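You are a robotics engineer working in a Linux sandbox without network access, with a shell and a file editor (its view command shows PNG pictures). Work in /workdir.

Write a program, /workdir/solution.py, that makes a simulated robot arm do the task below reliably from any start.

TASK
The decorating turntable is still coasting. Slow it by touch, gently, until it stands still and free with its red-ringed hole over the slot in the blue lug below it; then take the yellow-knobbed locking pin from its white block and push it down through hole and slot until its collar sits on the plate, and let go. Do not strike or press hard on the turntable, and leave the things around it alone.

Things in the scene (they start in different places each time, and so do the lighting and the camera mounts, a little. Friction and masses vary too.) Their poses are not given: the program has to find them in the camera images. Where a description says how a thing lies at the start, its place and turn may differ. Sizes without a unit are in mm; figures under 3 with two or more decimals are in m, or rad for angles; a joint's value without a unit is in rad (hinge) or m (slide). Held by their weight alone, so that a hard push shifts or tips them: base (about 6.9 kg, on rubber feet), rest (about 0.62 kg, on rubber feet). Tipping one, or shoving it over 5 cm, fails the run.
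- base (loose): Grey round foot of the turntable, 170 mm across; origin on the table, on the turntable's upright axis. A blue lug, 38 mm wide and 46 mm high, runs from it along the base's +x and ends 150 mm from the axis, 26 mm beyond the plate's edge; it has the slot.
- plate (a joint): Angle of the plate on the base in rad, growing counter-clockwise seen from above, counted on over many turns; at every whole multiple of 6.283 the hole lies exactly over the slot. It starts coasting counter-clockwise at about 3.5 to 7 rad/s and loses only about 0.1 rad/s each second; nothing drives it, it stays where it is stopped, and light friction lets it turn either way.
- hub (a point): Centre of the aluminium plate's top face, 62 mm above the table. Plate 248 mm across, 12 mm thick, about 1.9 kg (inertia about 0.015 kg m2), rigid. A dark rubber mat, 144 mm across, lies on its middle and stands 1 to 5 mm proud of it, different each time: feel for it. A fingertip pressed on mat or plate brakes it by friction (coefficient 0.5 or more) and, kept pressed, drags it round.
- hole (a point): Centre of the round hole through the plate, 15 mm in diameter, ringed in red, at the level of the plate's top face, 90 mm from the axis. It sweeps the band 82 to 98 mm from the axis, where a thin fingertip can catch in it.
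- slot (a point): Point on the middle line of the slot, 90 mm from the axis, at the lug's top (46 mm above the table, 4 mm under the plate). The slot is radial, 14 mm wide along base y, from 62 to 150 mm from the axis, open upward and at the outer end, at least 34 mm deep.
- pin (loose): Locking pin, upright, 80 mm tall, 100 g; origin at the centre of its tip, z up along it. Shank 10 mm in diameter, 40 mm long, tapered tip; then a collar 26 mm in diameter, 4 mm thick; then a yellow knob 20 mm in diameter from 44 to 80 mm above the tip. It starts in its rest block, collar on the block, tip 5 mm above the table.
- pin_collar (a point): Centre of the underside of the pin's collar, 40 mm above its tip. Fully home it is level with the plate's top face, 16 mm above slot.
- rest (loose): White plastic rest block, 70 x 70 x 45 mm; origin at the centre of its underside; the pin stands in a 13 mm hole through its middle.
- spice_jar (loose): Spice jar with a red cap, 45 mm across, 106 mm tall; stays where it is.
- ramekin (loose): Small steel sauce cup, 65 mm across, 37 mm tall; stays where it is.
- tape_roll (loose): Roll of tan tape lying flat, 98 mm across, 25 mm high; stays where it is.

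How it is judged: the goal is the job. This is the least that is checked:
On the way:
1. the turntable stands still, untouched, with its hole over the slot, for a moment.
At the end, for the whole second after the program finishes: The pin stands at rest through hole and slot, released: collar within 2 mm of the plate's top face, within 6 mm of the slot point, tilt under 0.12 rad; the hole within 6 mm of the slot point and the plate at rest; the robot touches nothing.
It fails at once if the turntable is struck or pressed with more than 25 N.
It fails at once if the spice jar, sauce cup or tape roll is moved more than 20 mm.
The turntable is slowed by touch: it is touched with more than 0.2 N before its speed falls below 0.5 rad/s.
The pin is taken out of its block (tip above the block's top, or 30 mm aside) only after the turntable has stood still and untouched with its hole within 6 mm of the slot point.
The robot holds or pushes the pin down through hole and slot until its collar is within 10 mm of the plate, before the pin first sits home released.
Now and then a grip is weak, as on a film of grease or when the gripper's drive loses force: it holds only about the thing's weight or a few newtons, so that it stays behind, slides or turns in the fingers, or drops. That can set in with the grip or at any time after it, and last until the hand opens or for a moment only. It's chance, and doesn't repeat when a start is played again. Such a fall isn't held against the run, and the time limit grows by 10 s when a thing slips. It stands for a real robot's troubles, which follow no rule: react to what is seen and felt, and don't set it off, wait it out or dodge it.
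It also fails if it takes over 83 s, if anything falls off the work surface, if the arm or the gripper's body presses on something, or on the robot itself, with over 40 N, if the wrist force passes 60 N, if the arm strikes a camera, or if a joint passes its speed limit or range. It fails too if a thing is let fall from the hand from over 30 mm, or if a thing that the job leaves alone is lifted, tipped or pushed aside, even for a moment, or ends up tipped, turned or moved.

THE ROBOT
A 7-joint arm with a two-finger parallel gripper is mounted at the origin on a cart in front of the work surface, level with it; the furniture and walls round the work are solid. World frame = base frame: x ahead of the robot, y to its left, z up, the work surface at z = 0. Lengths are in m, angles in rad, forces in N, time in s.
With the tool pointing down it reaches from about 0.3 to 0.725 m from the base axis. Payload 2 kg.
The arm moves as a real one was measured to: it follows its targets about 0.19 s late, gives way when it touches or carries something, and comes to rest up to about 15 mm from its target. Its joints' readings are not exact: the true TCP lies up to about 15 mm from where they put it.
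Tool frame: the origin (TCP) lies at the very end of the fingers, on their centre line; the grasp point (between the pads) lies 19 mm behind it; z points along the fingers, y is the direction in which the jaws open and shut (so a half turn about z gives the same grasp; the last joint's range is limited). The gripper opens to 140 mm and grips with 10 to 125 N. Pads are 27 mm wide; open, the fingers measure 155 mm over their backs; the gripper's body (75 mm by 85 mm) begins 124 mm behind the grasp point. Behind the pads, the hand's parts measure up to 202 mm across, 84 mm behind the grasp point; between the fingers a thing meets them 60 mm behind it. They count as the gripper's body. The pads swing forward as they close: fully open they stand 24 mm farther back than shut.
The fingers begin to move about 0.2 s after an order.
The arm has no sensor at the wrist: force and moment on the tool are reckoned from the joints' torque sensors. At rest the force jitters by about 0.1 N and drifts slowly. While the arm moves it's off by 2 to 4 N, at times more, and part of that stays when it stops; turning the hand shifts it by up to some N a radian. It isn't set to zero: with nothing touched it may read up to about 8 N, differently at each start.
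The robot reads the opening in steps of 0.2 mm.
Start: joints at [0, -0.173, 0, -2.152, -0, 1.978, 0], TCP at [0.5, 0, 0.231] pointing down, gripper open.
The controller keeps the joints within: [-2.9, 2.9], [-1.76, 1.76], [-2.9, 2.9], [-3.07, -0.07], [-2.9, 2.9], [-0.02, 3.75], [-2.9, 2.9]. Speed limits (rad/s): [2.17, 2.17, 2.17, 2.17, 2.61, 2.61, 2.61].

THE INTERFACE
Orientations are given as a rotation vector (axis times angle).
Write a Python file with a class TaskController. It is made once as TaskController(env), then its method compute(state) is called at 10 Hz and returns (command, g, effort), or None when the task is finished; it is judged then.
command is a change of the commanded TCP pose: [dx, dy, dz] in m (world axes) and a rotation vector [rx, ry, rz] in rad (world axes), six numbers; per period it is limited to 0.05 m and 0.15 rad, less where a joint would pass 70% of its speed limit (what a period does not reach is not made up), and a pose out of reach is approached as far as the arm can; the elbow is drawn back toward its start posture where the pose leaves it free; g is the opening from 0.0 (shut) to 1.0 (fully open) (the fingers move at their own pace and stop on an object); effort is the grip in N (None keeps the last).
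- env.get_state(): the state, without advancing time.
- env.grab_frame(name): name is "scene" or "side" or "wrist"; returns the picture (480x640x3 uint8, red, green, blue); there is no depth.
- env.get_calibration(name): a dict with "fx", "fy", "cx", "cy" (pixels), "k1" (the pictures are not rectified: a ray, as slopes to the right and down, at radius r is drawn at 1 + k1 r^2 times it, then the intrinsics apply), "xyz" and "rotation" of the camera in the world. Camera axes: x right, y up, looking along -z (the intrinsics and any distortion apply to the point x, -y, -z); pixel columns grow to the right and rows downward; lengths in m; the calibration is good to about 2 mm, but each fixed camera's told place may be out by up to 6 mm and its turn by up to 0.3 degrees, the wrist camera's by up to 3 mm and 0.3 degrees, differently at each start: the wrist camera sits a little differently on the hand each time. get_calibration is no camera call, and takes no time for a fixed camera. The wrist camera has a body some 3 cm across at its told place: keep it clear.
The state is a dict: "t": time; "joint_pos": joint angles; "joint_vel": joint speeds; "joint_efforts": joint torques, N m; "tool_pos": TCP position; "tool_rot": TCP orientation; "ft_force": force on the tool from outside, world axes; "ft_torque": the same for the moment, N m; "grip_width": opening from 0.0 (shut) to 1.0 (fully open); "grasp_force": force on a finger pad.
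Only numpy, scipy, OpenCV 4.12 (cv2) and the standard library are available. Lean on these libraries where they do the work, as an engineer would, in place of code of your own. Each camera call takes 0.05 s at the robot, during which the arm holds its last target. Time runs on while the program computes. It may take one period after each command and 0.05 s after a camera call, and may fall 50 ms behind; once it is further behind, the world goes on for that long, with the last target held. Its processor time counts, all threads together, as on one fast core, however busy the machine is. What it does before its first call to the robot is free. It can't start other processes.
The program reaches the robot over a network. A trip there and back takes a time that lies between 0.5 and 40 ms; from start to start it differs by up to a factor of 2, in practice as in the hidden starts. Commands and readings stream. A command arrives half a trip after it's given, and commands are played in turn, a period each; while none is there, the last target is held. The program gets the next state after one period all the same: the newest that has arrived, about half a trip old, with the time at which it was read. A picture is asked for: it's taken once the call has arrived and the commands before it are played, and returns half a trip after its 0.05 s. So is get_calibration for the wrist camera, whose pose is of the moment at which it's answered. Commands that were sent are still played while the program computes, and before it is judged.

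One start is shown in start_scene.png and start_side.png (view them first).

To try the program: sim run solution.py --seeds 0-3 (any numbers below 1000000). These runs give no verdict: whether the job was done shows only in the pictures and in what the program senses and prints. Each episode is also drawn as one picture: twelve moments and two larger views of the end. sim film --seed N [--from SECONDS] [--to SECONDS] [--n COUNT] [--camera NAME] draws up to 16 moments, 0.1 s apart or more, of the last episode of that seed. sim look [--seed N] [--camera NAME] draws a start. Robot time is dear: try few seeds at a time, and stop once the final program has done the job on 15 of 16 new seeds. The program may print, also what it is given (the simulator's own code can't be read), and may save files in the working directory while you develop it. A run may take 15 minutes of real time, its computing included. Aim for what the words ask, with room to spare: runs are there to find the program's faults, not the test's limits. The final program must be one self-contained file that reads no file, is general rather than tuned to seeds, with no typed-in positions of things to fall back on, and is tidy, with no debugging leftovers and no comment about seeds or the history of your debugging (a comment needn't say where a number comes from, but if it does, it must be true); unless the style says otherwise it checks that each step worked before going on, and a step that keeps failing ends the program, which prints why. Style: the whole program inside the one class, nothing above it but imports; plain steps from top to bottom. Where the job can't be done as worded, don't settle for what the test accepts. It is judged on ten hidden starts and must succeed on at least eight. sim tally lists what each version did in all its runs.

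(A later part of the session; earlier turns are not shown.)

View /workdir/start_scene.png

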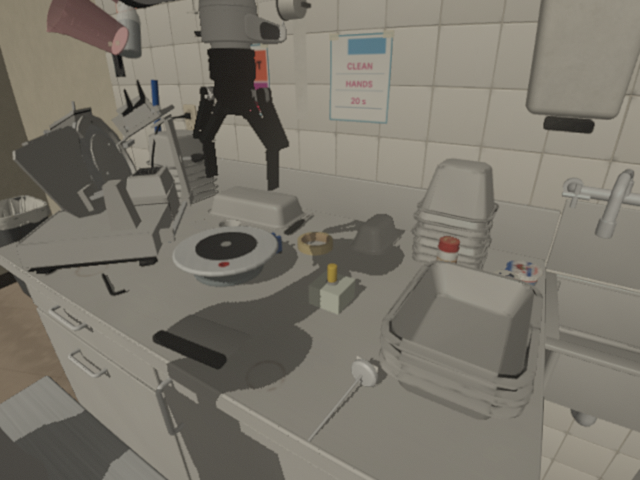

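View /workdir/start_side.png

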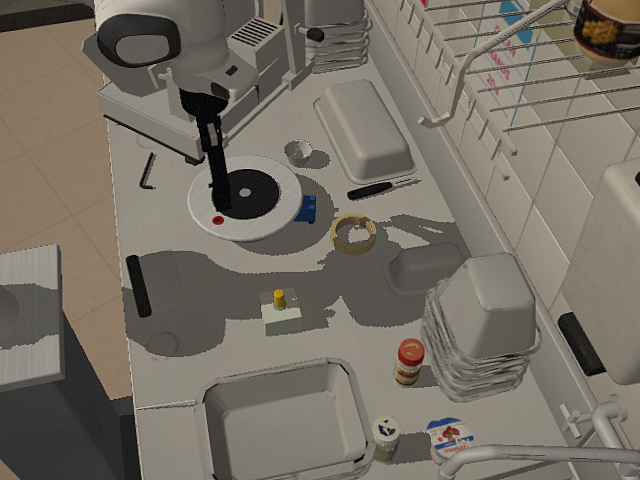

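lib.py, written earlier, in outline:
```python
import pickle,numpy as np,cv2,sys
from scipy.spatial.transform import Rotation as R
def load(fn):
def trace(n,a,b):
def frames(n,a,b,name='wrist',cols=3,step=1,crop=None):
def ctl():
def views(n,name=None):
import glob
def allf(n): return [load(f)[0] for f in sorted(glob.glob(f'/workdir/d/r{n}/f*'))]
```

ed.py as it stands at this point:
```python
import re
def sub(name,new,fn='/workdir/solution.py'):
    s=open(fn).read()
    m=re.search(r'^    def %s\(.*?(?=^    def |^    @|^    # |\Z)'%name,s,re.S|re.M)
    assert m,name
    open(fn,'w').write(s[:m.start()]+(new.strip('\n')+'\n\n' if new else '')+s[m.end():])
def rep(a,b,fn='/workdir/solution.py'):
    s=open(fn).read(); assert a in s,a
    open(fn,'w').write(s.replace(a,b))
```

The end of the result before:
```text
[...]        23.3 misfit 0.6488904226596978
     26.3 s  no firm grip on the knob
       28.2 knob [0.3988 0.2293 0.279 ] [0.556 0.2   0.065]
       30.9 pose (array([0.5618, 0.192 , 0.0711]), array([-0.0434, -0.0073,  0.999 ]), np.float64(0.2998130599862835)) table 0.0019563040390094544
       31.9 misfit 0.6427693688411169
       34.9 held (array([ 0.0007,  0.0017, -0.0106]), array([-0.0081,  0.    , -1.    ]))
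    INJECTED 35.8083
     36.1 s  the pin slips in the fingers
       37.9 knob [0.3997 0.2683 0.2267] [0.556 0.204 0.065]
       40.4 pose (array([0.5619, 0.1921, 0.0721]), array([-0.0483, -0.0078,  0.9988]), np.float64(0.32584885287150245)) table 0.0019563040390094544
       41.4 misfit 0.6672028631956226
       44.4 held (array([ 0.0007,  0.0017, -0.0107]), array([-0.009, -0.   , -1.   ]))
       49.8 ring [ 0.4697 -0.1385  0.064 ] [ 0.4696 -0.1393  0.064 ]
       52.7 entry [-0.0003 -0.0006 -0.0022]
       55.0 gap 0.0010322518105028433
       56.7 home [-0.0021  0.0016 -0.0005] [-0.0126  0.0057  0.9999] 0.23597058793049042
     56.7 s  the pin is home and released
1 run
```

```bash
cd /workdir; python3 -c "
from lib import *
trace(1491,25.7,26.5)"; cp solution.py noted.py; sed -i '/^ *self\.note(/d' solution.py; grep -n "note" solution.py; awk 'length>120{print FILENAME": "FNR": "length}' solution.py; sed -n 1,470p solution.py
```

```text
25.74 [560.1 194.2  55.7] err [ 0.1 -0.4  4.3] trim [1.6 0.4 0. ] F [-1.4 -5.1  5.1] 0.9 [0.1 0.6 0.4] 0.350 0
25.84 [560.1 194.2  55.7] err [ 0.1 -0.5  3.9] trim [1.6 0.4 0. ] F [-2.  -4.5  4.6] 0.4 [0.1 0.6 0.4] 0.350 0
25.94 [560.1 194.2  55.7] err [ 0.1 -0.6  3.8] trim [1.6 0.4 0. ] F [-2.8 -3.5  6.7] 2.5 [0.1 0.6 0.4] 0.191 1
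26.04 [560.1 194.2  55.7] err [-0.1  0.6  4.1] trim [1.6 0.4 0. ] F [-2.4 -5.4  6.7] 2.5 [0.1 0.6 0.5] 0.126 40
26.14 [560.1 194.2  55.7] err [-0.1  0.5  4.1] trim [1.6 0.4 0. ] F [-3.2 -4.   7.2] 3.0 [0.1 0.5 0.5] 0.126 40
26.24 [560.1 194.2  55.7] err [-0.1  0.6  4.1] trim [1.6 0.4 0. ] F [-2.5 -4.1  5.9] 1.7 [0.1 0.5 0.5] 0.126 40
26.34 [559.9 194.6  59.7] err [0. 0. 0.] trim [0. 0. 0.] F [-2.1 -3.9  3.7] -0.5 [-0. -0. -0.] 0.140 8
26.49 [559.9 194.6  59.7] err [-0.  0. -0.] trim [0. 0. 0.] F [-2.2 -3.9  3.7] -0.5 [-0. -0.  0.] 0.140 7
solution.py: 331: 125
import cv2
import numpy as np
from scipy.optimize import least_squares
from scipy.spatial.transform import Rotation


class TaskController:
    """Brakes the turntable, turns its hole over the slot and locks it with the pin.

    The steps are generators that yield one command per period; job() lists them.
    Places are kept in the frame of the joint readings, as the wrist camera sees
    them, so that most of the readings' error cancels. The fixed cameras only
    say roughly where to look. The hand's attitude is (yaw, pitch): at yaw 0 the
    wrist camera is on the robot's side, and a positive pitch tips the fingers
    toward the camera's side. A pin pose is (centre of the knob, axis tip to knob).
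    """

    UP = np.array([0.0, 0.0, 1.0])
    MAT_R, PLATE_R, HOLE_R = 0.072, 0.124, 0.090
    PLATE_Z, MAT_PROUD, BLOCK_Z = 0.062, 0.003, 0.045
    LUG_DROP, LUG_WIDTH = 0.016, 0.038
    KNOB_R, KNOB_HALF = 0.010, 0.018
    KNOB_TO_TIP, SHANK = 0.062, 0.040
    PAD_HALF = 0.0135
    LYING_DIP = 0.07    # a lying pin rests on its collar and the end of its knob
    TOUCH_R = 0.054     # the fingertip stays on the mat, clear of the hole's band
    PRESS = 4.5         # N on the mat
    ALIGNED = 0.022     # rad, 2 mm at the hole
    LEADABLE = 0.40     # rad that the pin, its tip in the hole, may still turn the plate
    YAW_RANGE = 2.3     # about the arm's bearing, within the last joint's range

    def __init__(self, env):
        self.env = env
        self.state = env.get_state()
        self.pos, self.rot = self.sent_pos, self.sent_rot = self.tool()
        self.start, self.attitude = self.pos, np.zeros(2)
        self.trim = np.zeros(3)
        self.goals, self.forces = [], []
        self.opening, self.effort = 1.0, 40.0
        self.held = self.block = None
        self.cameras = {name: env.get_calibration(name) for name in ("side", "scene", "wrist")}
        wrist = self.cameras["wrist"]
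        self.mount_pos = self.rot.inv().apply(wrist["xyz"] - self.pos)
        self.mount_rot = self.rot.inv() * Rotation.from_rotvec(wrist["rotation"])
        self.steps = self.job()

    def compute(self, state):
        self.state = state
        self.forces.append(state["ft_force"][2])
        try:
            return next(self.steps, None)
        except RuntimeError as reason:
            self.say(f"giving up: {reason}")
            return None

    def say(self, text):
        print(f"{self.state['t']:5.1f} s  {text}")

    # The job

    def job(self):
        self.spot_turntable()
        knob = self.spot_knob(1)
        yield from self.survey()
        yield from self.brake()
        yield from self.align(self.ALIGNED)
        seat = None
        for _ in range(6):
            pin = yield from self.locate_pin(knob)
            if seat is not None and self.is_home(*pin, self.slot()):
                break
            if self.is_lying(pin[1]):
                pin = yield from self.lay_on_block(*pin)
                if pin is not None and not self.plate_has_stayed():
                    yield from self.align(self.LEADABLE / 4)
            if pin is not None and (yield from self.grasp(*pin)) and (yield from self.lift()):
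                seat = yield from self.insert()
                if seat is not None and self.looks_home(seat):
                    break
            knob = self.spot_knob(2)
        else:
            raise RuntimeError("the pin could not be put home")
        self.say("the pin is home and released")

    # The turntable

    def spot_turntable(self):
        """Finds the mat and the lug roughly, from the start pose."""
        views = {name: self.look(name) for name in self.cameras}
        grid = self.table_grid(self.PLATE_Z + self.MAT_PROUD)
        scores = {name: self.mat_score(views[name], grid) for name in ("side", "scene")}
        total = sum(scores.values())
        if total.max() < 0.6:
            raise RuntimeError("the turntable is not to be seen")
        near = np.linalg.norm(grid - grid.reshape(-1, 3)[total.argmax()], axis=-1) < 0.025
        self.hubs = {name: grid[near][score[near].argmax()] - self.MAT_PROUD * self.UP
                     for name, score in scores.items()}
        self.hub = self.hubs["side"]
        band = self.around(-0.02 * self.UP, np.arange(0.128, 0.15, 0.004)[:, None], np.radians(np.arange(360)))
        blue = sum(self.sample(self.blueness(view), view, self.hubs.get(name, self.hub) + band).mean(0)
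                   for name, view in views.items())
        self.slot_angle, strength = self.peak_angle(blue, 14)
        if strength < 0.03:
            raise RuntimeError("the blue lug is not to be seen")

    def survey(self):
        """Turns the camera's side of the hand to the lug and measures hub and slot."""
        self.yaw = self.reachable_yaw(self.slot_angle + np.pi, self.hub)
        for _ in range(3):
            yield from self.go_over_slot(0.08)
            if self.measure_turntable(self.look("wrist"), 0.025):
                self.mat_z, self.mat_felt = self.hub[2] + self.MAT_PROUD, False
                return
        raise RuntimeError("the wrist camera cannot make out the mat and the lug")

    def brake(self):
        """Presses on the mat until the plate stands, then drags the hole roughly to the slot."""
        start = self.base_line()
        yield from self.press_mat(start, 0.018)
        hole = None
        for _ in range(16):
            yield from self.keep_pressed(2)
            last, hole = hole, next((angle for _, angle in self.hole_angles()), None)
            if None not in (last, hole) and abs(self.wrap(hole - last)) < 0.03:
                break
        yield from self.drag(start, 1.0 if hole is None else self.wrap(self.slot_angle - hole))
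        yield from self.lift_off()

    def align(self, tolerance):
        """Corrects the plate until it is seen standing free with the hole over the slot."""
        for _ in range(7):
            yield from self.go_over_slot(0.05)
            view = self.look("wrist")
            if not self.measure_turntable(view, 0.025):
                continue
            before = self.hole_error(view)
            yield from self.wait(5)
            error = self.hole_error(self.look("wrist"))
            if None in (before, error) or abs(error) > 0.7 or abs(error - before) > 0.25:
                yield from self.brake()
            elif abs(error) > tolerance or abs(error - before) > 0.004:
                yield from self.press_mat(self.base_line() - error, 0.012)
                yield from self.creep()
                yield from self.lift_off()
            else:
                self.misalignment, self.aligned_at = error, dict(self.hole_angles())
                self.say(f"the plate stands free, hole {abs(error) * self.HOLE_R * 1000:.1f} mm from the slot")
                return
        raise RuntimeError("the hole could not be brought to rest over the slot")

    def go_over_slot(self, height):
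        pos = self.slot() - self.hand(self.yaw, 0).apply(self.mount_pos)
        yield from self.move(np.r_[pos[:2], self.hub[2] + height], (self.yaw, 0))
        yield from self.come_to_rest()

    def slot(self):
        """Where the hole belongs, at the level of the plate's top."""
        return self.around(self.hub, self.HOLE_R, self.slot_angle)

    def base_line(self):
        """Angle on the mat in line with the arm: there its sway on lifting does not turn the plate."""
        bearing = np.arctan2(self.hub[1], self.hub[0])
        return bearing if np.cos(bearing - self.slot_angle) > 0 else bearing + np.pi

    def press_mat(self, angle, gap):
        self.opening = 0.0
        spot = np.r_[self.around(self.hub, self.TOUCH_R, angle)[:2], self.mat_z]
        yield from self.move(spot + gap * self.UP, (self.yaw, 0))
        yield from self.wait(4)
        for _ in range(10):
            if self.state["grip_width"] > 0.01:
                yield self.command()
        self.zero_force()
        if (yield from self.descend(spot - 0.015 * self.UP, 0.015)):
            raise RuntimeError("the fingertip did not feel the mat")
        felt = self.tool()[0][2]
        if not self.mat_felt:
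            # The mat's felt height against its seen one corrects the camera's place along the fingers.
            shift = np.clip(felt - self.mat_z, -0.005, 0.005)
            self.mount_pos, self.hub = self.mount_pos - [0, 0, shift], self.hub + shift * self.UP
        self.mat_z, self.mat_felt = felt, True
        self.relax()

    def keep_pressed(self, periods=1):
        for _ in range(periods):
            excess = self.fingertip_load() - self.PRESS
            self.pos = self.pos + np.clip(0.0003 * excess, -0.0012, 0.002) * self.UP
            yield self.command()

    def drag(self, start, turn):
        for share in self.ease(0.3 + 1.0 * abs(turn)):
            self.pos = np.r_[self.around(self.hub, self.TOUCH_R, start + share * turn)[:2], self.pos[2]]
            yield from self.keep_pressed()
        yield from self.keep_pressed(3)

    def creep(self):
        """Drags one way only, ever slower, until the wrist camera sees the hole arrive."""
        way = last = None
        for _ in range(45):
            error, now = self.hole_error(self.look("wrist")), self.state["t"]
            if error is None:
                return
            if way is None:
                way, rate, slack = np.sign(error), 0.0, 0.0015
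            else:
                rate, slack = (error - last[0]) / (now - last[1]), 0.0
            last, left = (error, now), way * (error + 0.18 * rate)
            if left < 0.004:
                return
            tangent = self.unit(np.cross(self.UP, self.tool()[0] - self.hub))
            self.pos = self.pos + way * (slack + np.clip(0.008 * left, 0.0004, 0.004)) * tangent
            yield from self.keep_pressed()

    def lift_off(self):
        self.relax()
        yield from self.keep_pressed(4)
        for _ in range(3):
            self.pos = self.pos + 0.011 * self.UP
            yield self.command()
        yield from self.wait(2)

    # The pin

    def locate_pin(self, guess):
        """Finds the pin, standing or lying, from two wrist views."""
        for attempt in range(3):
            self.opening = 0.7
            if guess is None or attempt > 0:
                self.opening = 1.0
                yield from self.move(self.start + [0.04 * attempt, 0, 0], (0, 0))
                yield from self.come_to_rest()
                guess = self.spot_knob(1)
                if guess is None:
                    continue
            views, yaw = [], self.reachable_yaw(self.attitude[0], guess)
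            aside = self.hand(yaw, 0).apply([0.07, 0, 0])
            aside = aside if aside @ (self.start - guess) > 0 else -aside  # away from what stands round about
            for offset, reach in ((aside, 200), (0.0, 80)):
                above = np.r_[guess[:2], self.hub[2] + 0.075] + offset
                yield from self.move(self.within_reach(above), (yaw, 0))
                yield from self.come_to_rest()
                view = self.look_at_knob(guess, reach)
                if view is None:
                    break
                views.append(view)
                guess = self.on_level(view, view["knob"].mean(0), guess[2])[0]
            pin = self.find_pin_pose(views) if len(views) == 2 else None
            if pin is not None:
                return pin
        raise RuntimeError("the pin is not to be found")

    def grasp(self, centre, axis):
        """Takes the knob; the hand takes half of the pin's tilt, the other half is left for the hole."""
        rise = (self.KNOB_TO_TIP - self.SHANK) * self.UP
        if self.block is None:  # the block's top, by the pin's seen height and by the table's
            self.block = centre - rise
            self.block[2] = (self.block[2] + self.hub[2] - self.PLATE_Z + self.BLOCK_Z) / 2
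        tilt = np.arccos(axis[2])
        if tilt < 0.25:
            attitude, depth = (self.reachable_yaw(self.yaw, centre), 0), 0.011
            if np.linalg.norm(centre - rise - self.block) < 0.012:
                centre, axis = np.r_[centre[:2], self.block[2]] + rise, self.UP
            elif tilt < 0.06:
                axis = self.UP
        else:
            # A pin lying on its block is taken with the camera over its shank.
            yaw = self.reachable_yaw(np.arctan2(axis[1], axis[0]), centre, 2 * np.pi if self.is_lying(axis) else np.pi)
            attitude, depth = (yaw, tilt / 2 * np.sign(self.hand(yaw, 0).apply([1, 0, 0]) @ axis)), 0.004
        return (yield from self.take_knob(centre, axis, -depth * axis, attitude))

    def take_knob(self, centre, axis, offset, attitude):
        """Brings the TCP down to a place beside the knob's centre, closes, and measures the pin in the hand."""
        self.opening = 0.35
        yield from self.move(centre + offset + (0.03 if self.is_lying(axis) else 0.042) * self.UP, attitude)
        yield from self.come_to_rest()
        view = self.look_at_knob(centre)
        if view is None:
            return False
        swing = 0.2 if self.is_lying(axis) else 0.001
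        centre, axis, misfit = self.fit_pin([view], centre, axis, [0.01, 0.01, 0.0002, 0.001, swing])
        if misfit > 3.0:
            return False
        self.zero_force()
        free = yield from self.descend(centre + offset + 0.008 * self.UP, 0.025)
        if self.is_lying(axis):  # feel for what it lies on
            free = free and (yield from self.descend(centre + offset - 0.014 * self.UP, 0.012))
            if free:
                self.pos = self.pos + 0.016 * self.UP
            else:
                centre[2] = self.tool()[0][2] - self.PAD_HALF * abs(np.sin(attitude[1])) + self.KNOB_R + 0.001
        else:
            free = free and (yield from self.descend(centre + offset, 0.012))
        if not free:
            self.relax()
            self.pos = self.tool()[0] + 0.005 * self.UP
        yield from self.wait(1)
        self.opening = 0.0
        yield from self.wait(7)
        view = self.look_at_knob(centre)
        if view is None or not self.gripping() or self.state["grasp_force"] < 0.4 * self.effort:
            self.say("no firm grip on the knob")
            yield from self.let_go()
            return False
        pos, rot = self.tool()
        axis = rot.apply(self.unit(rot.inv().apply(axis) * [1, 0, 1]))
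        centre, axis, _ = self.fit_pin([view], centre, axis, [0.01, 0.01, 0.0002, 0.001, swing], rot.apply([0, 1, 0]))
        self.held, self.held_outline = (rot.inv().apply(centre - pos), rot.inv().apply(axis)), view["knob"]
        return True

    def lift(self):
        """Raises the pin clear; one that slides on the way is set back, to be taken anew."""
        seat, grip = self.tip(), self.held[0]
        top = self.pos + max(self.hub[2] + 0.028 - seat[2], 0.05) * self.UP
        for command in self.move(top, self.attitude, speed=0.08):
            yield command
            if not self.watch_pin() or np.linalg.norm(self.held[0] - grip) > 0.005:
                break
        if self.gripping() and np.linalg.norm(self.held[0] - grip) <= 0.005:
            return True
        self.say("the pin slips in the fingers")
        if self.gripping() and not self.is_aslant() and self.tip()[2] > seat[2] + 0.028:
            yield from self.stand_in_block()
        else:
            self.pos = self.tool()[0]
            self.zero_force()
            yield from self.descend(seat - 0.004 * self.UP, 0.025)
            yield from self.let_go()
        return False

    def insert(self):
        """Carries the pin over, pushes it home and lets go. Returns the collar's place, or None if it must be taken anew."""
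        hub = self.hub
        for attempt, nudge in enumerate((0.0, -0.003, 0.003, 0.0)):
            hole = yield from self.sight_hole(attempt == 0)
            if hole is None:
                break
            # Retries search along the camera's line of sight, where it judges worst.
            hole = hole + self.hand(self.attitude[0], 0).apply([nudge * (1.0 if self.is_aslant() else 0.4), 0, 0])
            slot = hole + self.slot() - self.around(self.hub, self.HOLE_R, self.slot_angle - self.misalignment)
            self.zero_force()
            yield from self.descend(hole + 0.014 * self.UP, 0.02)
            if not self.watch_pin():
                break
            self.zero_force()
            free = yield from self.descend(hole - 0.004 * self.UP, 0.012, tolerance=0.002)
            # With its tip in the hole the pin leads the plate over what is left of the way.
            free = free and (yield from self.descend(slot - 0.012 * self.UP, 0.012, tolerance=0.002))
            free = free and (yield from self.descend(slot - 0.022 * self.UP, 0.015))
            if free:
                yield from self.descend(slot - 0.075 * self.UP, 0.025, steer=False)
            if not self.watch_pin():
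                break
            gap = self.tip()[2] + self.SHANK - hole[2]
            if gap < 0.009:
                self.hub, collar = hub, self.tip() + self.SHANK * self.UP
                yield from self.let_go()
                return collar
            self.say(f"the pin is stopped {gap * 1000:.0f} mm short")
            self.relax()
            yield from self.move(self.tool()[0] + (0.07 - gap) * self.UP, self.attitude, speed=0.06)
        self.hub = hub
        if self.gripping():
            yield from self.stand_in_block()
            yield from self.align(self.ALIGNED)
        else:
            self.say("the pin was lost")
            yield from self.let_go()
        return None

    def sight_hole(self, first):
        """Holds the pin upright above the plate and measures the hole past it once it stands; or None."""
        attitude = self.upright()
        tip = self.slot() + 0.035 * self.UP + self.hand(attitude[0], 0).apply([0.01, 0, 0])
        yield from self.move(self.tcp_for(tip, attitude), attitude, speed=0.15)
        yield from self.come_to_rest()
        if not self.watch_pin():
            return None
        view, level = self.look("wrist"), self.hub[2]
        if not self.is_aslant():
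            self.measure_turntable(view, 0.008)  # too little of the mat shows here to better its height
            self.hub = self.on_level(view, self.project(view, self.hub), level)[0]
        elif first:
            self.measure_aslant(view)
        hole = self.fit_ring(self.look("wrist"))
        for _ in range(12):
            yield from self.wait(2)
            last, hole = hole, self.fit_ring(self.look("wrist"))
            if hole is None or (last is not None and np.linalg.norm(hole - last) < 0.0005):
                break
        if hole is None:
            return None
        x, y, _ = hole - self.hub
        self.misalignment = self.wrap(self.slot_angle - np.arctan2(y, x))
        return hole if abs(self.misalignment) < self.LEADABLE else None

    def let_go(self):
        self.held = None
        self.relax()
        self.pos = self.tool()[0]
        self.opening = 0.4
        yield from self.wait(6)
        yield from self.move(self.pos + 0.07 * self.UP, self.attitude)
        yield from self.come_to_rest()

    def looks_home(self, seat):
        """Whether the released pin still stands upright where it was pushed."""
        home = seat + (self.KNOB_TO_TIP - self.SHANK) * self.UP
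        view = self.look_at_knob(home)
        if view is None:
            return False
        centre, axis, misfit = self.fit_pin([view], home, self.UP, [0.02, 0.02, 0.003, 0.03, 0.03])
        return misfit < 1.2 and self.is_home(centre, axis, seat)

    def is_home(self, centre, axis, seat):
        offset = centre - (self.KNOB_TO_TIP - self.SHANK) * axis - seat
        return np.linalg.norm(offset[:2]) < 0.014 and abs(offset[2]) < 0.008 and axis[2] > np.cos(0.12)

    def stand_in_block(self):
        self.say("putting the pin back in its block")
        attitude = self.upright()
        attitude = self.reachable_yaw(attitude[0], self.block), attitude[1]
        yield from self.move(self.tcp_for(np.r_[self.block[:2], self.hub[2] + 0.03], attitude), attitude)
        yield from self.come_to_rest()
        self.zero_force()
        yield from self.descend(self.block - 0.004 * self.UP, 0.018, tolerance=0.002)
        yield from self.descend(self.block - 0.05 * self.UP, 0.02, steer=False)
        yield from self.let_go()

    def lay_on_block(self, centre, axis):
        """Moves a fallen pin on to its block, knob toward the turntable, where the hand can take it aslant.

        Returns the pin's new pose, or None.
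        """
        if self.block is None:
            raise RuntimeError("the pin is not in its block")
        way = self.unit((self.hub - self.block) * [1, 1, 0])
        if np.linalg.norm(centre - self.block) < 0.04 and centre[2] > self.block[2] and axis @ way > 0.8:
            return centre, axis
        self.say("the pin has fallen over; laying it on its block")
        heading = np.arctan2(axis[1], axis[0])
        toward = np.arctan2(way[1], way[0])
        options = [(self.reachable_yaw(heading + flip, centre), self.reachable_yaw(toward + flip, self.block))
                   for flip in (0, np.pi)]
        yaw, last_yaw = min((pair for pair in options if abs(np.sin(pair[0] - heading)) < 0.01),
                            key=lambda pair: abs(np.diff([self.attitude[0], *pair, options[0][1]])).sum())
        if centre[2] < self.hub[2]:
            yield from self.move(np.r_[centre[:2], self.hub[2] + 0.04], (yaw, 0))
        if not (yield from self.take_knob(centre, axis, 0.003 * axis - 0.007 * self.UP, (yaw, 0))):
            return None
        outward = (self.tip() - self.hub) * [1, 1, 0]
        overlap = self.PLATE_R + 0.02 - np.linalg.norm(outward)
        if centre[2] < self.hub[2] and overlap > 0:  # its shank lies under the plate's rim
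            yield from self.move(self.pos + overlap * self.unit(outward) + 0.025 * self.UP, (yaw, 0), speed=0.07)
            yield from self.wait(2)
        yield from self.move(np.r_[self.pos[:2], max(self.hub[2], centre[2]) + 0.035], (yaw, 0), speed=0.12)
        yield from self.wait(1)
        attitude, centre = (last_yaw, 0), self.block + 0.0115 * self.UP + 0.008 * way
        tip = centre - self.KNOB_TO_TIP * self.hand(*attitude).apply(self.held[1])
        yield from self.move(np.r_[self.tcp_for(tip, attitude)[:2], self.pos[2]], attitude)
        yield from self.move(self.tcp_for(tip + 0.02 * self.UP, attitude), attitude, speed=0.1)
        yield from self.wait(3)
        self.zero_force()
        yield from self.descend(tip - 0.012 * self.UP, 0.02)
        kept = self.gripping()
        yield from self.let_go()
        return (centre, self.unit(way - self.LYING_DIP * self.UP)) if kept else None

    @staticmethod
    def is_lying(axis):
        return axis[2] < 0.5
```

```bash
cd /workdir; python3 - <<'E'
from ed import *
rep('''            if not self.watch_pin() or np.linalg.norm(self.held[0] - grip) > 0.005:
                break
        if self.gripping() and np.linalg.norm(self.held[0] - grip) <= 0.005:
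            return True
''','''            steady = self.watch_pin() and np.linalg.norm(self.held[0] - grip) < 0.005
            if not steady:
                break
        if steady:
            return True
''')
sub('insert','''
    def insert(self):
        """Carries the pin over, pushes it home and lets go. Returns the collar's place, or None on failure."""
        hub = self.hub
        for attempt, nudge in enumerate((0.0, -0.003, 0.003, 0.0)):
            hole = yield from self.sight_hole(attempt == 0)
            if hole is None:
                break
            # Retries search along the camera's line of sight, where it judges worst.
            hole = hole + self.hand(self.attitude[0], 0).apply([nudge * (1.0 if self.is_aslant() else 0.4), 0, 0])
            gap = yield from self.push_into(hole)
            if gap is None:
                break
            if gap < 0.009:
                self.hub, collar = hub, self.tip() + self.SHANK * self.UP
                yield from self.let_go()
                return collar
            self.say(f"the pin is stopped {gap * 1000:.0f} mm short")
            self.relax()
            yield from self.move(self.tool()[0] + (0.07 - gap) * self.UP, self.attitude, speed=0.06)
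        self.hub = hub
        if self.gripping():
            yield from self.stand_in_block()
            yield from self.align(self.ALIGNED)
        else:
            self.say("the pin was lost")
            yield from self.let_go()
        return None

    def push_into(self, hole):
        """Lowers the pin until it bears. Returns the collar's height over the plate, or None if the pin is lost."""
        slot = hole + self.slot() - self.around(self.hub, self.HOLE_R, self.slot_angle - self.misalignment)
        self.zero_force()
        yield from self.descend(hole + 0.014 * self.UP, 0.02)
        if not self.watch_pin():
            return None
        self.zero_force()
        free = yield from self.descend(hole - 0.004 * self.UP, 0.012, tolerance=0.002)
        # With its tip in the hole the pin leads the plate over what is left of the way.
        free = free and (yield from self.descend(slot - 0.012 * self.UP, 0.012, tolerance=0.002))
        free = free and (yield from self.descend(slot - 0.022 * self.UP, 0.015))
        if free:
            yield from self.descend(slot - 0.075 * self.UP, 0.025, steer=False)
        return self.tip()[2] + self.SHANK - hole[2] if self.watch_pin() else None
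''')
rep('''        self.held = self.block = None
''','''        self.force_zero = 0.0
        self.hub = self.hubs = self.slot_angle = self.yaw = None
        self.mat_z, self.mat_felt = None, False
        self.misalignment = self.aligned_at = None
        self.block = None                     # centre of the rest block's top
        self.held = self.held_outline = None  # the pin's pose in the tool frame, and its knob in the picture
''')
rep("self.mat_z, self.mat_felt = self.hub[2] + self.MAT_PROUD, False","self.mat_z = self.hub[2] + self.MAT_PROUD")
rep("0.3 + 1.0 * abs(turn)","0.3 + abs(turn)")
rep("    def press_mat(self, angle, gap):\n",'    def press_mat(self, angle, gap):\n        """Sets the shut fingertips on the mat at an angle about the hub, feeling down from a gap above it."""\n')
rep("    def lift_off(self):\n",'    def lift_off(self):\n        """Lets the arm\'s sideways load go, then leaves the mat briskly so that the plate stays."""\n')
E
sed -n '/def gripping/,$p' solution.py; awk 'length>120{print FNR}' solution.py
```

```bash
cd /workdir; sim run solution.py --seeds 100-107
```

```text
    def gripping(self):
        return 0.08 < self.state["grip_width"] < 0.17

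    def watch_pin(self):
        """Follows the pin's sliding and turning between the pads. False once it is gone."""
        if not self.gripping():
            return False
        pos, rot = self.tool()
        centre, axis = pos + rot.apply(self.held[0]), rot.apply(self.held[1])
        view = self.look_at_knob(centre, reach=60)
        if view is None:
            return False
        if abs(self.extent(view["knob"]) - self.extent(self.held_outline)).max() > 1.8:
            pos, rot = view["tool"]
            centre, axis, misfit = self.fit_pin([view], pos + rot.apply(self.held[0]), rot.apply(self.held[1]),
                                                [0.0003, 0.0003, 0.02, 0.5, 0.002], jaws=rot.apply([0, 1, 0]))
            self.held, self.held_outline = (rot.inv().apply(centre - pos), rot.inv().apply(axis)), view["knob"]
        return True

    def tip_in_hand(self):
        return np.zeros(3) if self.held is None else self.held[0] - self.KNOB_TO_TIP * self.held[1]

    def tip(self):
        pos, rot = self.tool()
        return pos + rot.apply(self.tip_in_hand())

    def tcp_for(self, tip, attitude):
        return tip - self.hand(*attitude).apply(self.tip_in_hand())

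    def is_aslant(self):
        return abs(self.held[1][0]) > 0.3

    def upright(self):
        """The attitude in which the held pin hangs straight down."""
        return self.attitude[0] if self.is_aslant() else self.yaw, -np.arctan2(self.held[1][0], -self.held[1][2])

    # Motion

    def tool(self):
        return np.array(self.state["tool_pos"]), Rotation.from_rotvec(self.state["tool_rot"])

    def command(self, steer=False):
        """One period toward the goal pose. Steering trims out the joints' friction, sideways only."""
        self.goals.append((self.pos, self.rot))
        outward = self.unit(self.pos * [1, 1, 0])
        push = np.zeros(3)
        if steer:
            due_pos, due_rot = self.goals[-4:][0]  # the arm is three periods behind
            miss = np.clip(due_pos + due_rot.apply(self.tip_in_hand()) - self.tip(), -0.005, 0.005) * [1, 1, 0]
            along = (miss @ outward) * outward
            self.trim = np.clip(self.trim + 0.22 * along + 0.16 * (miss - along), -0.02, 0.02)
            push = 0.5 * along + 0.15 * (miss - along)
        # The wrist takes a share of the outward trim: it keeps sliding when shoulder or elbow stick.
        tilt = np.cross(outward, self.UP) * ((self.trim + push) @ outward) * 1.7
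        pos, rot = self.pos + self.trim + push, Rotation.from_rotvec(tilt) * self.rot
        step = np.r_[pos - self.sent_pos, (rot * self.sent_rot.inv()).as_rotvec()]
        self.sent_pos, self.sent_rot = pos, rot
        return step, self.opening, self.effort

    def move(self, pos, attitude, speed=0.2):
        first_pos, first_attitude, first_trim = self.pos, self.attitude, self.trim
        way, turn = pos - first_pos, np.array(attitude) - first_attitude
        for share in self.ease(0.2 + max(np.linalg.norm(way) / speed, *abs(turn) / [0.95, 0.5])):
            self.pos, self.attitude = first_pos + share * way, first_attitude + share * turn
            self.rot, self.trim = self.hand(*self.attitude), (1 - share) * first_trim
            yield self.command()
            if self.held is not None and not self.gripping():
                return

    def descend(self, target, speed, tolerance=np.inf, steer=True):
        """Sinks the pin's tip, or the empty hand's TCP, to a target. False if it meets something first.

        It never stops on the way, for the joints would stick; off line by more than the tolerance it only slows.
        """
        last = self.tip()[2]
        for _ in range(100):
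            tip = self.tip()
            force = min(self.forces[-2:]) - self.force_zero
            if self.held is None:
                blocked = self.fingertip_load() > 0.5
            else:
                blocked = not self.gripping() or force > 10.0 or (force > 5.5 and last - tip[2] < 0.02 * speed)
            if blocked:
                return False
            if tip[2] - target[2] < 0.25 * speed:
                return True
            aside = (target - self.pos - self.rot.apply(self.tip_in_hand())) * [1, 1, 0]
            off_line = np.linalg.norm((target - tip)[:2])
            sink = 0.1 * speed * (min(0.3, tolerance / off_line) if off_line > tolerance else 1.0)
            self.pos = self.pos + aside * min(1.0, 0.12 * speed / (np.linalg.norm(aside) + 1e-9)) - sink * self.UP
            last = tip[2]
            yield self.command(steer)
        return False

    def wait(self, periods):
        for _ in range(periods):
            yield self.command()

    def come_to_rest(self):
        yield from self.wait(4)
        for _ in range(8):
            last = self.tool()[0]
            yield self.command()
            if np.linalg.norm(self.tool()[0] - last) < 0.0004:
                return

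    def relax(self):
        """Moves the goal to where the hand is, so that only the downward push remains."""
        pos, self.rot = self.tool()
        self.pos, self.trim = np.r_[pos[:2], self.sent_pos[2]], np.zeros(3)

    def zero_force(self):
        self.force_zero = np.median(self.forces[-5:])

    def fingertip_load(self):
        """Read from the two pads; the noisier joint-torque estimate backs them up."""
        return max(2 * self.state["grasp_force"], self.forces[-1] - self.force_zero - 6.0)

    def reachable_yaw(self, yaw, place, turn=2 * np.pi):
        """The yaw, give or take whole turns of the given size, that the last joint can make at a place."""
        bearing = np.arctan2(place[1], place[0])
        offset = (yaw - bearing + turn / 2) % turn - turn / 2
        return bearing + np.clip(offset, -self.YAW_RANGE, self.YAW_RANGE)

    @staticmethod
    def within_reach(pos):
        distance = np.hypot(pos[0], pos[1])
        return np.r_[pos[:2] * np.clip(distance, 0.3, 0.725) / distance, pos[2]]

    @staticmethod
    def hand(yaw, pitch):
        return Rotation.from_euler("xyz", [np.pi, pitch, yaw])

    @staticmethod
    def ease(seconds):
        share = np.linspace(0, 1, int(np.ceil(10 * seconds)) + 1)[1:]
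        return share * share * (3 - 2 * share)

    # Geometry

    @staticmethod
    def wrap(angle):
        return (angle + np.pi) % (2 * np.pi) - np.pi

    @staticmethod
    def unit(vector):
        return vector / np.linalg.norm(vector)

    @staticmethod
    def around(centre, radius, angle):
        x, y = radius * np.cos(angle), radius * np.sin(angle)
        return centre + np.stack([x, y, np.zeros_like(x)], -1)

    @staticmethod
    def table_grid(z):
        """Points 4 mm apart over the part of the table that the arm reaches."""
        x, y = np.mgrid[0.2:0.85:0.004, -0.5:0.5:0.004]
        return np.stack([x, y, np.full_like(x, z)], -1)

    def meeting_point(self, eyes, points):
        """The point nearest to the sight lines from the eyes through the points."""
        ways = [self.unit(point - eye) for eye, point in zip(eyes, points)]
        across = [np.eye(3) - np.outer(way, way) for way in ways]
        return np.linalg.solve(sum(across), sum(a @ eye for a, eye in zip(across, eyes)))

    def extent(self, pixels):
        """How far the pixels reach in each of 24 directions."""
        return (pixels @ self.around(0, 1.0, np.radians(np.arange(0, 360, 15)))[:, :2].T).max(0)

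    # Cameras

    def look(self, name):
        view = dict(self.cameras[name])
        view["turn"] = Rotation.from_rotvec(view["rotation"]).as_matrix()
        if name == "wrist":
            self.state = self.env.get_state()
            pos, rot = view["tool"] = self.tool()
            view["xyz"], view["turn"] = pos + rot.apply(self.mount_pos), (rot * self.mount_rot).as_matrix()
        view["image"] = self.white_balanced(self.env.grab_frame(name))
        return view

    @staticmethod
    def white_balanced(image):
        """Takes out the lighting's tint: most of what is bright in any view is grey or white."""
        pixels = image[::8, ::8].reshape(-1, 3).astype(np.float32) + 1
        pixels = pixels[pixels[:, 1] >= np.median(pixels[:, 1])]
        tint = np.median(pixels / pixels[:, 1:2], axis=0)
        return cv2.transform(image.astype(np.float32), np.diag(1 / tint))

    @staticmethod
    def project(view, points):
        local = (points - view["xyz"]) @ view["turn"]
        slopes = local[..., :2] * [1, -1] / np.maximum(-local[..., 2:], 1e-3)
        squared = np.minimum((slopes ** 2).sum(-1, keepdims=True), 2.0)
        return slopes * (1 + view["k1"] * squared) * [view["fx"], view["fy"]] + [view["cx"], view["cy"]]

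    @staticmethod
    def on_level(view, pixels, z):
        """The points at height z that the pixels show."""
        matrix = np.array([[view["fx"], 0, view["cx"]], [0, view["fy"], view["cy"]], [0, 0, 1]])
        pixels = np.array(pixels, float).reshape(-1, 1, 2)
        slopes = cv2.undistortPoints(pixels, matrix, np.array([view["k1"], 0, 0, 0]))[:, 0]
        rays = np.c_[slopes * [1, -1], -np.ones(len(slopes))] @ view["turn"].T
        return view["xyz"] + rays * ((z - view["xyz"][2]) / rays[:, 2:])

    def sample(self, channel, view, points, border=cv2.BORDER_CONSTANT):
        pixels = self.project(view, points).astype(np.float32)
        return cv2.remap(channel, pixels, None, cv2.INTER_LINEAR, borderMode=border)

    @staticmethod
    def redness(view):
        r, g, b = cv2.split(view["image"])
        return np.maximum((r - np.maximum(g, b)) / (r + 20) - 0.1, 0)

    @staticmethod
    def blueness(view):
        r, _, b = cv2.split(view["image"])
        return np.maximum((b - r) / (b + 20) - 0.14, 0)

    @staticmethod
    def yellowness(view):
        r, g, b = cv2.split(view["image"])
        return np.maximum((np.minimum(r, 1.15 * g) - b - 3 * np.maximum(r - 1.5 * g, 0)) / (r + 20) - 0.03, 0)

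    @staticmethod
    def outline(channel, pixel, reach):
        """Outline of the most strongly coloured patch near a pixel, or None."""
        low = np.maximum(np.round(pixel).astype(int) - reach, 0)
        high = np.maximum(np.round(pixel).astype(int) + reach, 0)
        crop = channel[low[1]:high[1], low[0]:high[0]]
        if crop.size == 0:
            return None
        _, peak, _, where = cv2.minMaxLoc(cv2.blur(crop, (3, 3)))
        if peak < 0.18:
            return None
        mask = (cv2.resize(crop, None, fx=3, fy=3) > 0.3 * peak).astype(np.uint8)
        contours, _ = cv2.findContours(mask, cv2.RETR_EXTERNAL, cv2.CHAIN_APPROX_NONE)
        contour = max(contours, key=lambda c: cv2.pointPolygonTest(c, (3 * where[0] + 1, 3 * where[1] + 1), True))
        return (contour[:, 0] - 1) / 3 + low if len(contour) > 100 else None

    @staticmethod
    def peak_angle(profile, half_width):
        """Middle and strength of the peak in a profile of 360 degrees."""
        offsets = np.arange(-half_width, half_width + 1)
        means = profile[(np.arange(360)[:, None] + offsets) % 360].mean(1)
        window = profile[(means.argmax() + 2 * offsets) % 360]
        return np.radians(means.argmax() + 2 * (window @ offsets) / (window.sum() + 1e-9)), means.max()

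    # Seeing the turntable

    def mat_score(self, view, grid):
        """How much each grid point looks like the middle of a dark mat on a light plate."""
        level = np.log(self.sample(view["image"].mean(2), view, grid, cv2.BORDER_REPLICATE) + 10)
        radius = np.hypot(*np.mgrid[-31:32, -31:32]) * (grid[1, 0, 0] - grid[0, 0, 0])
        mat = (radius > 0.015) & (radius < self.MAT_R)
        plate = (radius > self.MAT_R) & (radius < self.PLATE_R - 0.01)
        return cv2.filter2D(level, -1, plate / plate.sum() - mat / mat.sum())

    def measure_turntable(self, view, doubt):
        """Updates the hub and the slot's angle from a wrist view over the lug."""
        mat = self.fit_mat(view, self.hub + self.MAT_PROUD * self.UP, (doubt, 0.004, 0.003))
        if mat is None:
            return False
        self.hub = mat[:3] - self.MAT_PROUD * self.UP
        angle = self.fit_lug(view)
        if angle is not None:
            self.slot_angle = angle
        return angle is not None

    def measure_aslant(self, view):
        """Updates the hub from a slanting view, in which the readings' small tilt matters."""
        mat = self.fit_mat(view, self.hub + self.MAT_PROUD * self.UP, (0.025, 0.008, 0.004, 0.003), slope_doubt=0.03)
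        if mat is not None:
            rise = mat[3:] @ (self.slot() - self.hub)[:2]
            self.hub = mat[:3] + (rise - self.MAT_PROUD) * self.UP

    def fit_mat(self, view, centre, spans, slope_doubt=1e-4):
        """Centre (x, y, z) and two slopes of the mat's top, from its dark-to-light edge and its size; or None."""
        grey, eye, step = view["image"].mean(2), view["xyz"], 0.00025
        angles, mat = np.radians(np.arange(0, 360, 2)), np.r_[centre, 0.0, 0.0]
        for span in spans:
            radii = self.MAT_R + np.arange(-span - 0.003, span + 0.003, step)
            spokes = self.around(0, radii, angles[:, None])
            spokes[..., 2] = spokes[..., :2] @ mat[3:]
            profiles = self.sample(grey, view, mat[:3] + spokes)
            contrast = np.log(profiles[:, 24:] + 10) - np.log(profiles[:, :-24] + 10)
            steepness = np.diff(np.log(cv2.blur(profiles, (5, 1)) + 30), axis=1)[:, 11:-12]
            first = (steepness * (contrast > 0.35)).argmax(1)
            parts = np.take_along_axis(profiles, first[:, None] + np.arange(25), 1)
            dark, light = parts[:, :4].mean(1), parts[:, -4:].mean(1)
            good = (dark > 2) & (light > 1.4 * dark + 12)
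            if good.sum() < 45:
                return None
            darkness = ((light[good, None] - parts[good]) / (light - dark)[good, None]).clip(0, 1).sum(1)
            edge = radii[first[good]] + (darkness - 0.5) * step
            rays = mat[:3] + spokes[good, 0] * (edge / radii[0])[:, None] - eye
            # Where the mat's side faces the camera, the edge seen is the foot of that side.
            drop = self.MAT_PROUD * ((rays * spokes[good, 0]).sum(1) < 0)

            def misfit(guess):
                normal = np.r_[-guess[3:], 1.0]
                points = eye + rays * (((guess[:3] - eye) @ normal - drop) / (rays @ normal))[:, None]
                return np.r_[np.hypot(*(points - guess[:3])[:, :2].T) - self.MAT_R, 0.0003 * guess[3:] / slope_doubt]

            fit = least_squares(misfit, mat, loss="cauchy", f_scale=span / 10, x_scale=[0.01] * 3 + [slope_doubt] * 2)
            mat = fit.x
        return mat if (abs(fit.fun) < 0.0007).sum() >= 45 else None

    def fit_lug(self, view):
        """The slot's angle: midway between the outer edges of the lug's top."""
        radii, across = np.arange(0.133, 0.145, 0.001)[:, None], np.arange(-0.06, 0.06, 0.00025)
        angle, blue = self.slot_angle, self.blueness(view)
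        for _ in range(2):
            line = self.around(self.hub - self.LUG_DROP * self.UP, radii, angle)
            profile = self.sample(blue, view, line + self.around(0, across, angle + np.pi / 2)).mean(0)
            found = across[profile > max(0.35 * profile.max(), 0.04)]
            if len(found) < 2:
                return None
            angle += np.arctan2((found[0] + found[-1]) / 2, radii.mean())
        return angle if abs(np.ptp(found) - self.LUG_WIDTH) < 0.005 else None

    def fit_ring(self, view):
        """Centre of the red ring if it is near the slot and mostly in sight."""
        outline = self.outline(self.redness(view), self.project(view, self.slot()), 120)
        if outline is None:
            return None
        rim = 1000 * self.on_level(view, outline, self.hub[2])[:, :2]
        centre, radius = cv2.minEnclosingCircle(rim.astype(np.float32))
        fit = least_squares(lambda c: np.linalg.norm(rim - c[:2], axis=1) - c[2], [*centre, radius],
                            loss="cauchy", f_scale=0.3)
        hole = np.r_[fit.x[:2] / 1000, self.hub[2]]
        is_ring = 10 < fit.x[2] < 14 and (abs(fit.fun) < 0.6).mean() > 0.4
        return hole if is_ring and abs(np.linalg.norm(hole - self.hub) - self.HOLE_R) < 0.02 else None

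    def hole_error(self, view):
        """The turn that the plate still needs, or None. Hub and hole come from the same picture."""
        mat = self.fit_mat(view, self.hub + self.MAT_PROUD * self.UP, (0.006,))
        hole = self.fit_ring(view)
        if mat is None or hole is None:
            return None
        x, y, _ = self.on_level(view, self.project(view, hole), mat[2] - self.MAT_PROUD)[0] - mat[:3]
        return self.wrap(self.slot_angle - np.arctan2(y, x))

    def hole_angles(self):
        """Yields (camera, the hole's rough angle) for each camera in turn that sees the ring."""
        band = self.around(0, np.arange(0.078, 0.103, 0.002)[:, None], np.radians(np.arange(360)))
        for name in self.cameras:
            view = self.look(name)
            red = self.sample(self.redness(view), view, self.hubs.get(name, self.hub) + band)
            angle, strength = self.peak_angle(red.mean(0), 8)
            if strength > 0.04:
                yield name, angle

    def plate_has_stayed(self):
        """Whether the fixed cameras still see the hole where it was when it was aligned."""
        turns = [abs(self.wrap(angle - self.aligned_at[name])) for name, angle in self.hole_angles()
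                 if name in self.aligned_at and name != "wrist"]
        return bool(turns) and min(turns) < 0.02

    # Seeing the pin

    def spot_knob(self, witnesses):
        """The yellowest place on or over the table, or None if too few cameras see yellow there."""
        grids = np.array([self.table_grid(z) for z in (0.012, 0.04, 0.065, 0.085)])
        scores = []
        for name in self.cameras:
            view = self.look(name)
            yellow = np.maximum(self.yellowness(view) - 0.33, 0)
            scores.append([cv2.blur(self.sample(yellow, view, grid), (7, 7)) for grid in grids])
        scores = np.sqrt(np.abs(scores)).reshape(3, -1)
        best = scores.sum(0).argmax()
        return grids.reshape(-1, 3)[best] if (scores[:, best] > 0.12).sum() >= witnesses else None

    def look_at_knob(self, centre, reach=100):
        """A wrist view with the knob's outline, or None."""
        view = self.look("wrist")
        view["knob"] = self.outline(self.yellowness(view), self.project(view, centre), reach)
        return None if view["knob"] is None else view

    def fit_pin(self, views, centre, axis, doubt, jaws=None):
        """Fits a pin pose to the knob's outlines; returns it with the misfit in pixels.

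        The doubt is in x, y, z and two turns: the first about the jaws' line, or else about a level line.
        """
        first = self.unit(np.cross(axis, [1e-6, 0.0, 1.0])) if jaws is None else jaws
        tilts = np.array([first, np.cross(axis, first)])
        circle = self.around(0, self.KNOB_R, np.radians(np.arange(0, 360, 10)))[:, :2] @ tilts
        knob = np.r_[circle + self.KNOB_HALF * axis, circle - self.KNOB_HALF * axis]
        seen = [self.extent(view["knob"]) + 0.35 for view in views]  # the colour fades just inside the edge

        def misfit(change):
            points = centre + change[:3] + Rotation.from_rotvec(change[3:] @ tilts).apply(knob)
            pixels = [self.extent(self.project(view, points)) - s for view, s in zip(views, seen)]
            return np.concatenate(pixels + [change / doubt])

        fit = least_squares(misfit, np.zeros(5), x_scale=[0.01, 0.01, 0.01, 0.5, 0.5], loss="soft_l1", max_nfev=25)
        axis = Rotation.from_rotvec(fit.x[3:] @ tilts).apply(axis)
        return centre + fit.x[:3], axis, np.sqrt(np.mean(fit.fun[:-5] ** 2))

    def find_pin_pose(self, views):
        """The pin's pose from two views, standing or lying, whichever fits better; or None."""
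        centre = self.meeting_point([view["xyz"] for view in views],
                                    [self.on_level(view, view["knob"].mean(0), 0.0)[0] for view in views])
        standing = self.fit_pin(views, centre, self.UP, [0.02, 0.02, 0.02, 0.5, 0.5])
        if standing[1][2] > 0.85 and standing[2] < 0.7:
            return standing[:2]
        centre, axis, misfit = min((self.fit_pin(views, centre, way, [0.02, 0.02, 0.02, 0.002, 3.0])
                                    for way in self.around(0, 1.0, np.radians([0, 60, 120]))), key=lambda fit: fit[2])
        if standing[1][2] > 0.85 and standing[2] < min(misfit, 2.0):
            return standing[:2]
        axis = max(axis, -axis, key=lambda way: sum(self.shank_contrast(view, centre, way) for view in views))
        return (centre, self.unit(axis * [1, 1, 0] - self.LYING_DIP * self.UP)) if misfit < 2.5 else None

    def shank_contrast(self, view, centre, axis):
        """How clearly the picture has an edge along each side of the shank, were this the pin's pose."""
        across = self.unit(np.cross(axis, centre - view["xyz"]))
        along = np.arange(self.KNOB_HALF + 0.007, self.KNOB_TO_TIP - 0.008, 0.001)[:, None, None]
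        points = centre - along * axis + np.linspace(-0.008, 0.008, 17)[:, None] * across
        strip = np.log(self.sample(view["image"], view, points, cv2.BORDER_REPLICATE) + 10).mean(2)
        edges = abs(strip[:, 2:] - strip[:, :-2])
        steel = self.sample(self.blueness(view), view, points)[:, 8] < 0.05
        return np.mean(np.minimum(edges[:, :6].max(1), edges[:, -6:].max(1)).clip(0, 0.3) * steel)
```

```text
seed 100: ran (45.77 s)
  peaks (forces smoothed over 0.04 s; joint_speed as a share of its limit): {'wrist_N': 9.04, 'joint_speed': 0.36}
  printed:
     24.9 s  the plate stands free, hole 0.2 mm from the slot
     44.4 s  the pin is home and released
seed 101: ran (51.54 s)
  peaks (forces smoothed over 0.04 s; joint_speed as a share of its limit): {'wrist_N': 8.11, 'joint_speed': 0.45}
  printed:
     21.7 s  the plate stands free, hole 1.8 mm from the slot
     29.0 s  no firm grip on the knob
     50.2 s  the pin is home and released
seed 102: ran (38.6 s)
  peaks (forces smoothed over 0.04 s; joint_speed as a share of its limit): {'wrist_N': 8.11, 'joint_speed': 0.46}
  printed:
     17.8 s  the plate stands free, hole 0.0 mm from the slot
     37.2 s  the pin is home and released
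seed 103: ran (44.83 s)
  peaks (forces smoothed over 0.04 s; joint_speed as a share of its limit): {'wrist_N': 9.77, 'joint_speed': 0.35}
  printed:
     23.9 s  the plate stands free, hole 0.4 mm from the slot
     43.5 s  the pin is home and released
seed 104: ran (38.63 s)
  peaks (forces smoothed over 0.04 s; joint_speed as a share of its limit): {'wrist_N': 8.67, 'joint_speed': 0.27}
  printed:
     17.1 s  the plate stands free, hole 0.3 mm from the slot
     37.3 s  the pin is home and released
seed 105: ran (44.93 s)
  peaks (forces smoothed over 0.04 s; joint_speed as a share of its limit): {'wrist_N': 8.38, 'joint_speed': 0.42}
  printed:
     22.1 s  the plate stands free, hole 0.5 mm from the slot
     43.6 s  the pin is home and released
seed 106: ran (39.03 s)
  peaks (forces smoothed over 0.04 s; joint_speed as a share of its limit): {'wrist_N': 7.6, 'joint_speed': 0.49}
  printed:
     17.8 s  the plate stands free, hole 0.3 mm from the slot
     37.7 s  the pin is home and released
seed 107: ran (43.51 s)
  peaks (forces smoothed over 0.04 s; joint_speed as a share of its limit): {'wrist_N': 9.94, 'joint_speed': 0.55}
  printed:
     22.0 s  the plate stands free, hole 0.1 mm from the slot
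     42.1 s  the pin is home and released
seed 100 drawn, picture: /workdir/pics/film_39_100.png
seed 101 drawn, picture: /workdir/pics/film_39_101.png
seed 102 drawn, picture: /workdir/pics/film_39_102.png
seed 103 drawn, picture: /workdir/pics/film_39_103.png
seed 104 drawn, picture: /workdir/pics/film_39_104.png
seed 105 drawn, picture: /workdir/pics/film_39_105.png
seed 106 drawn, picture: /workdir/pics/film_39_106.png
seed 107 drawn, picture: /workdir/pics/film_39_107.png
8 run
```

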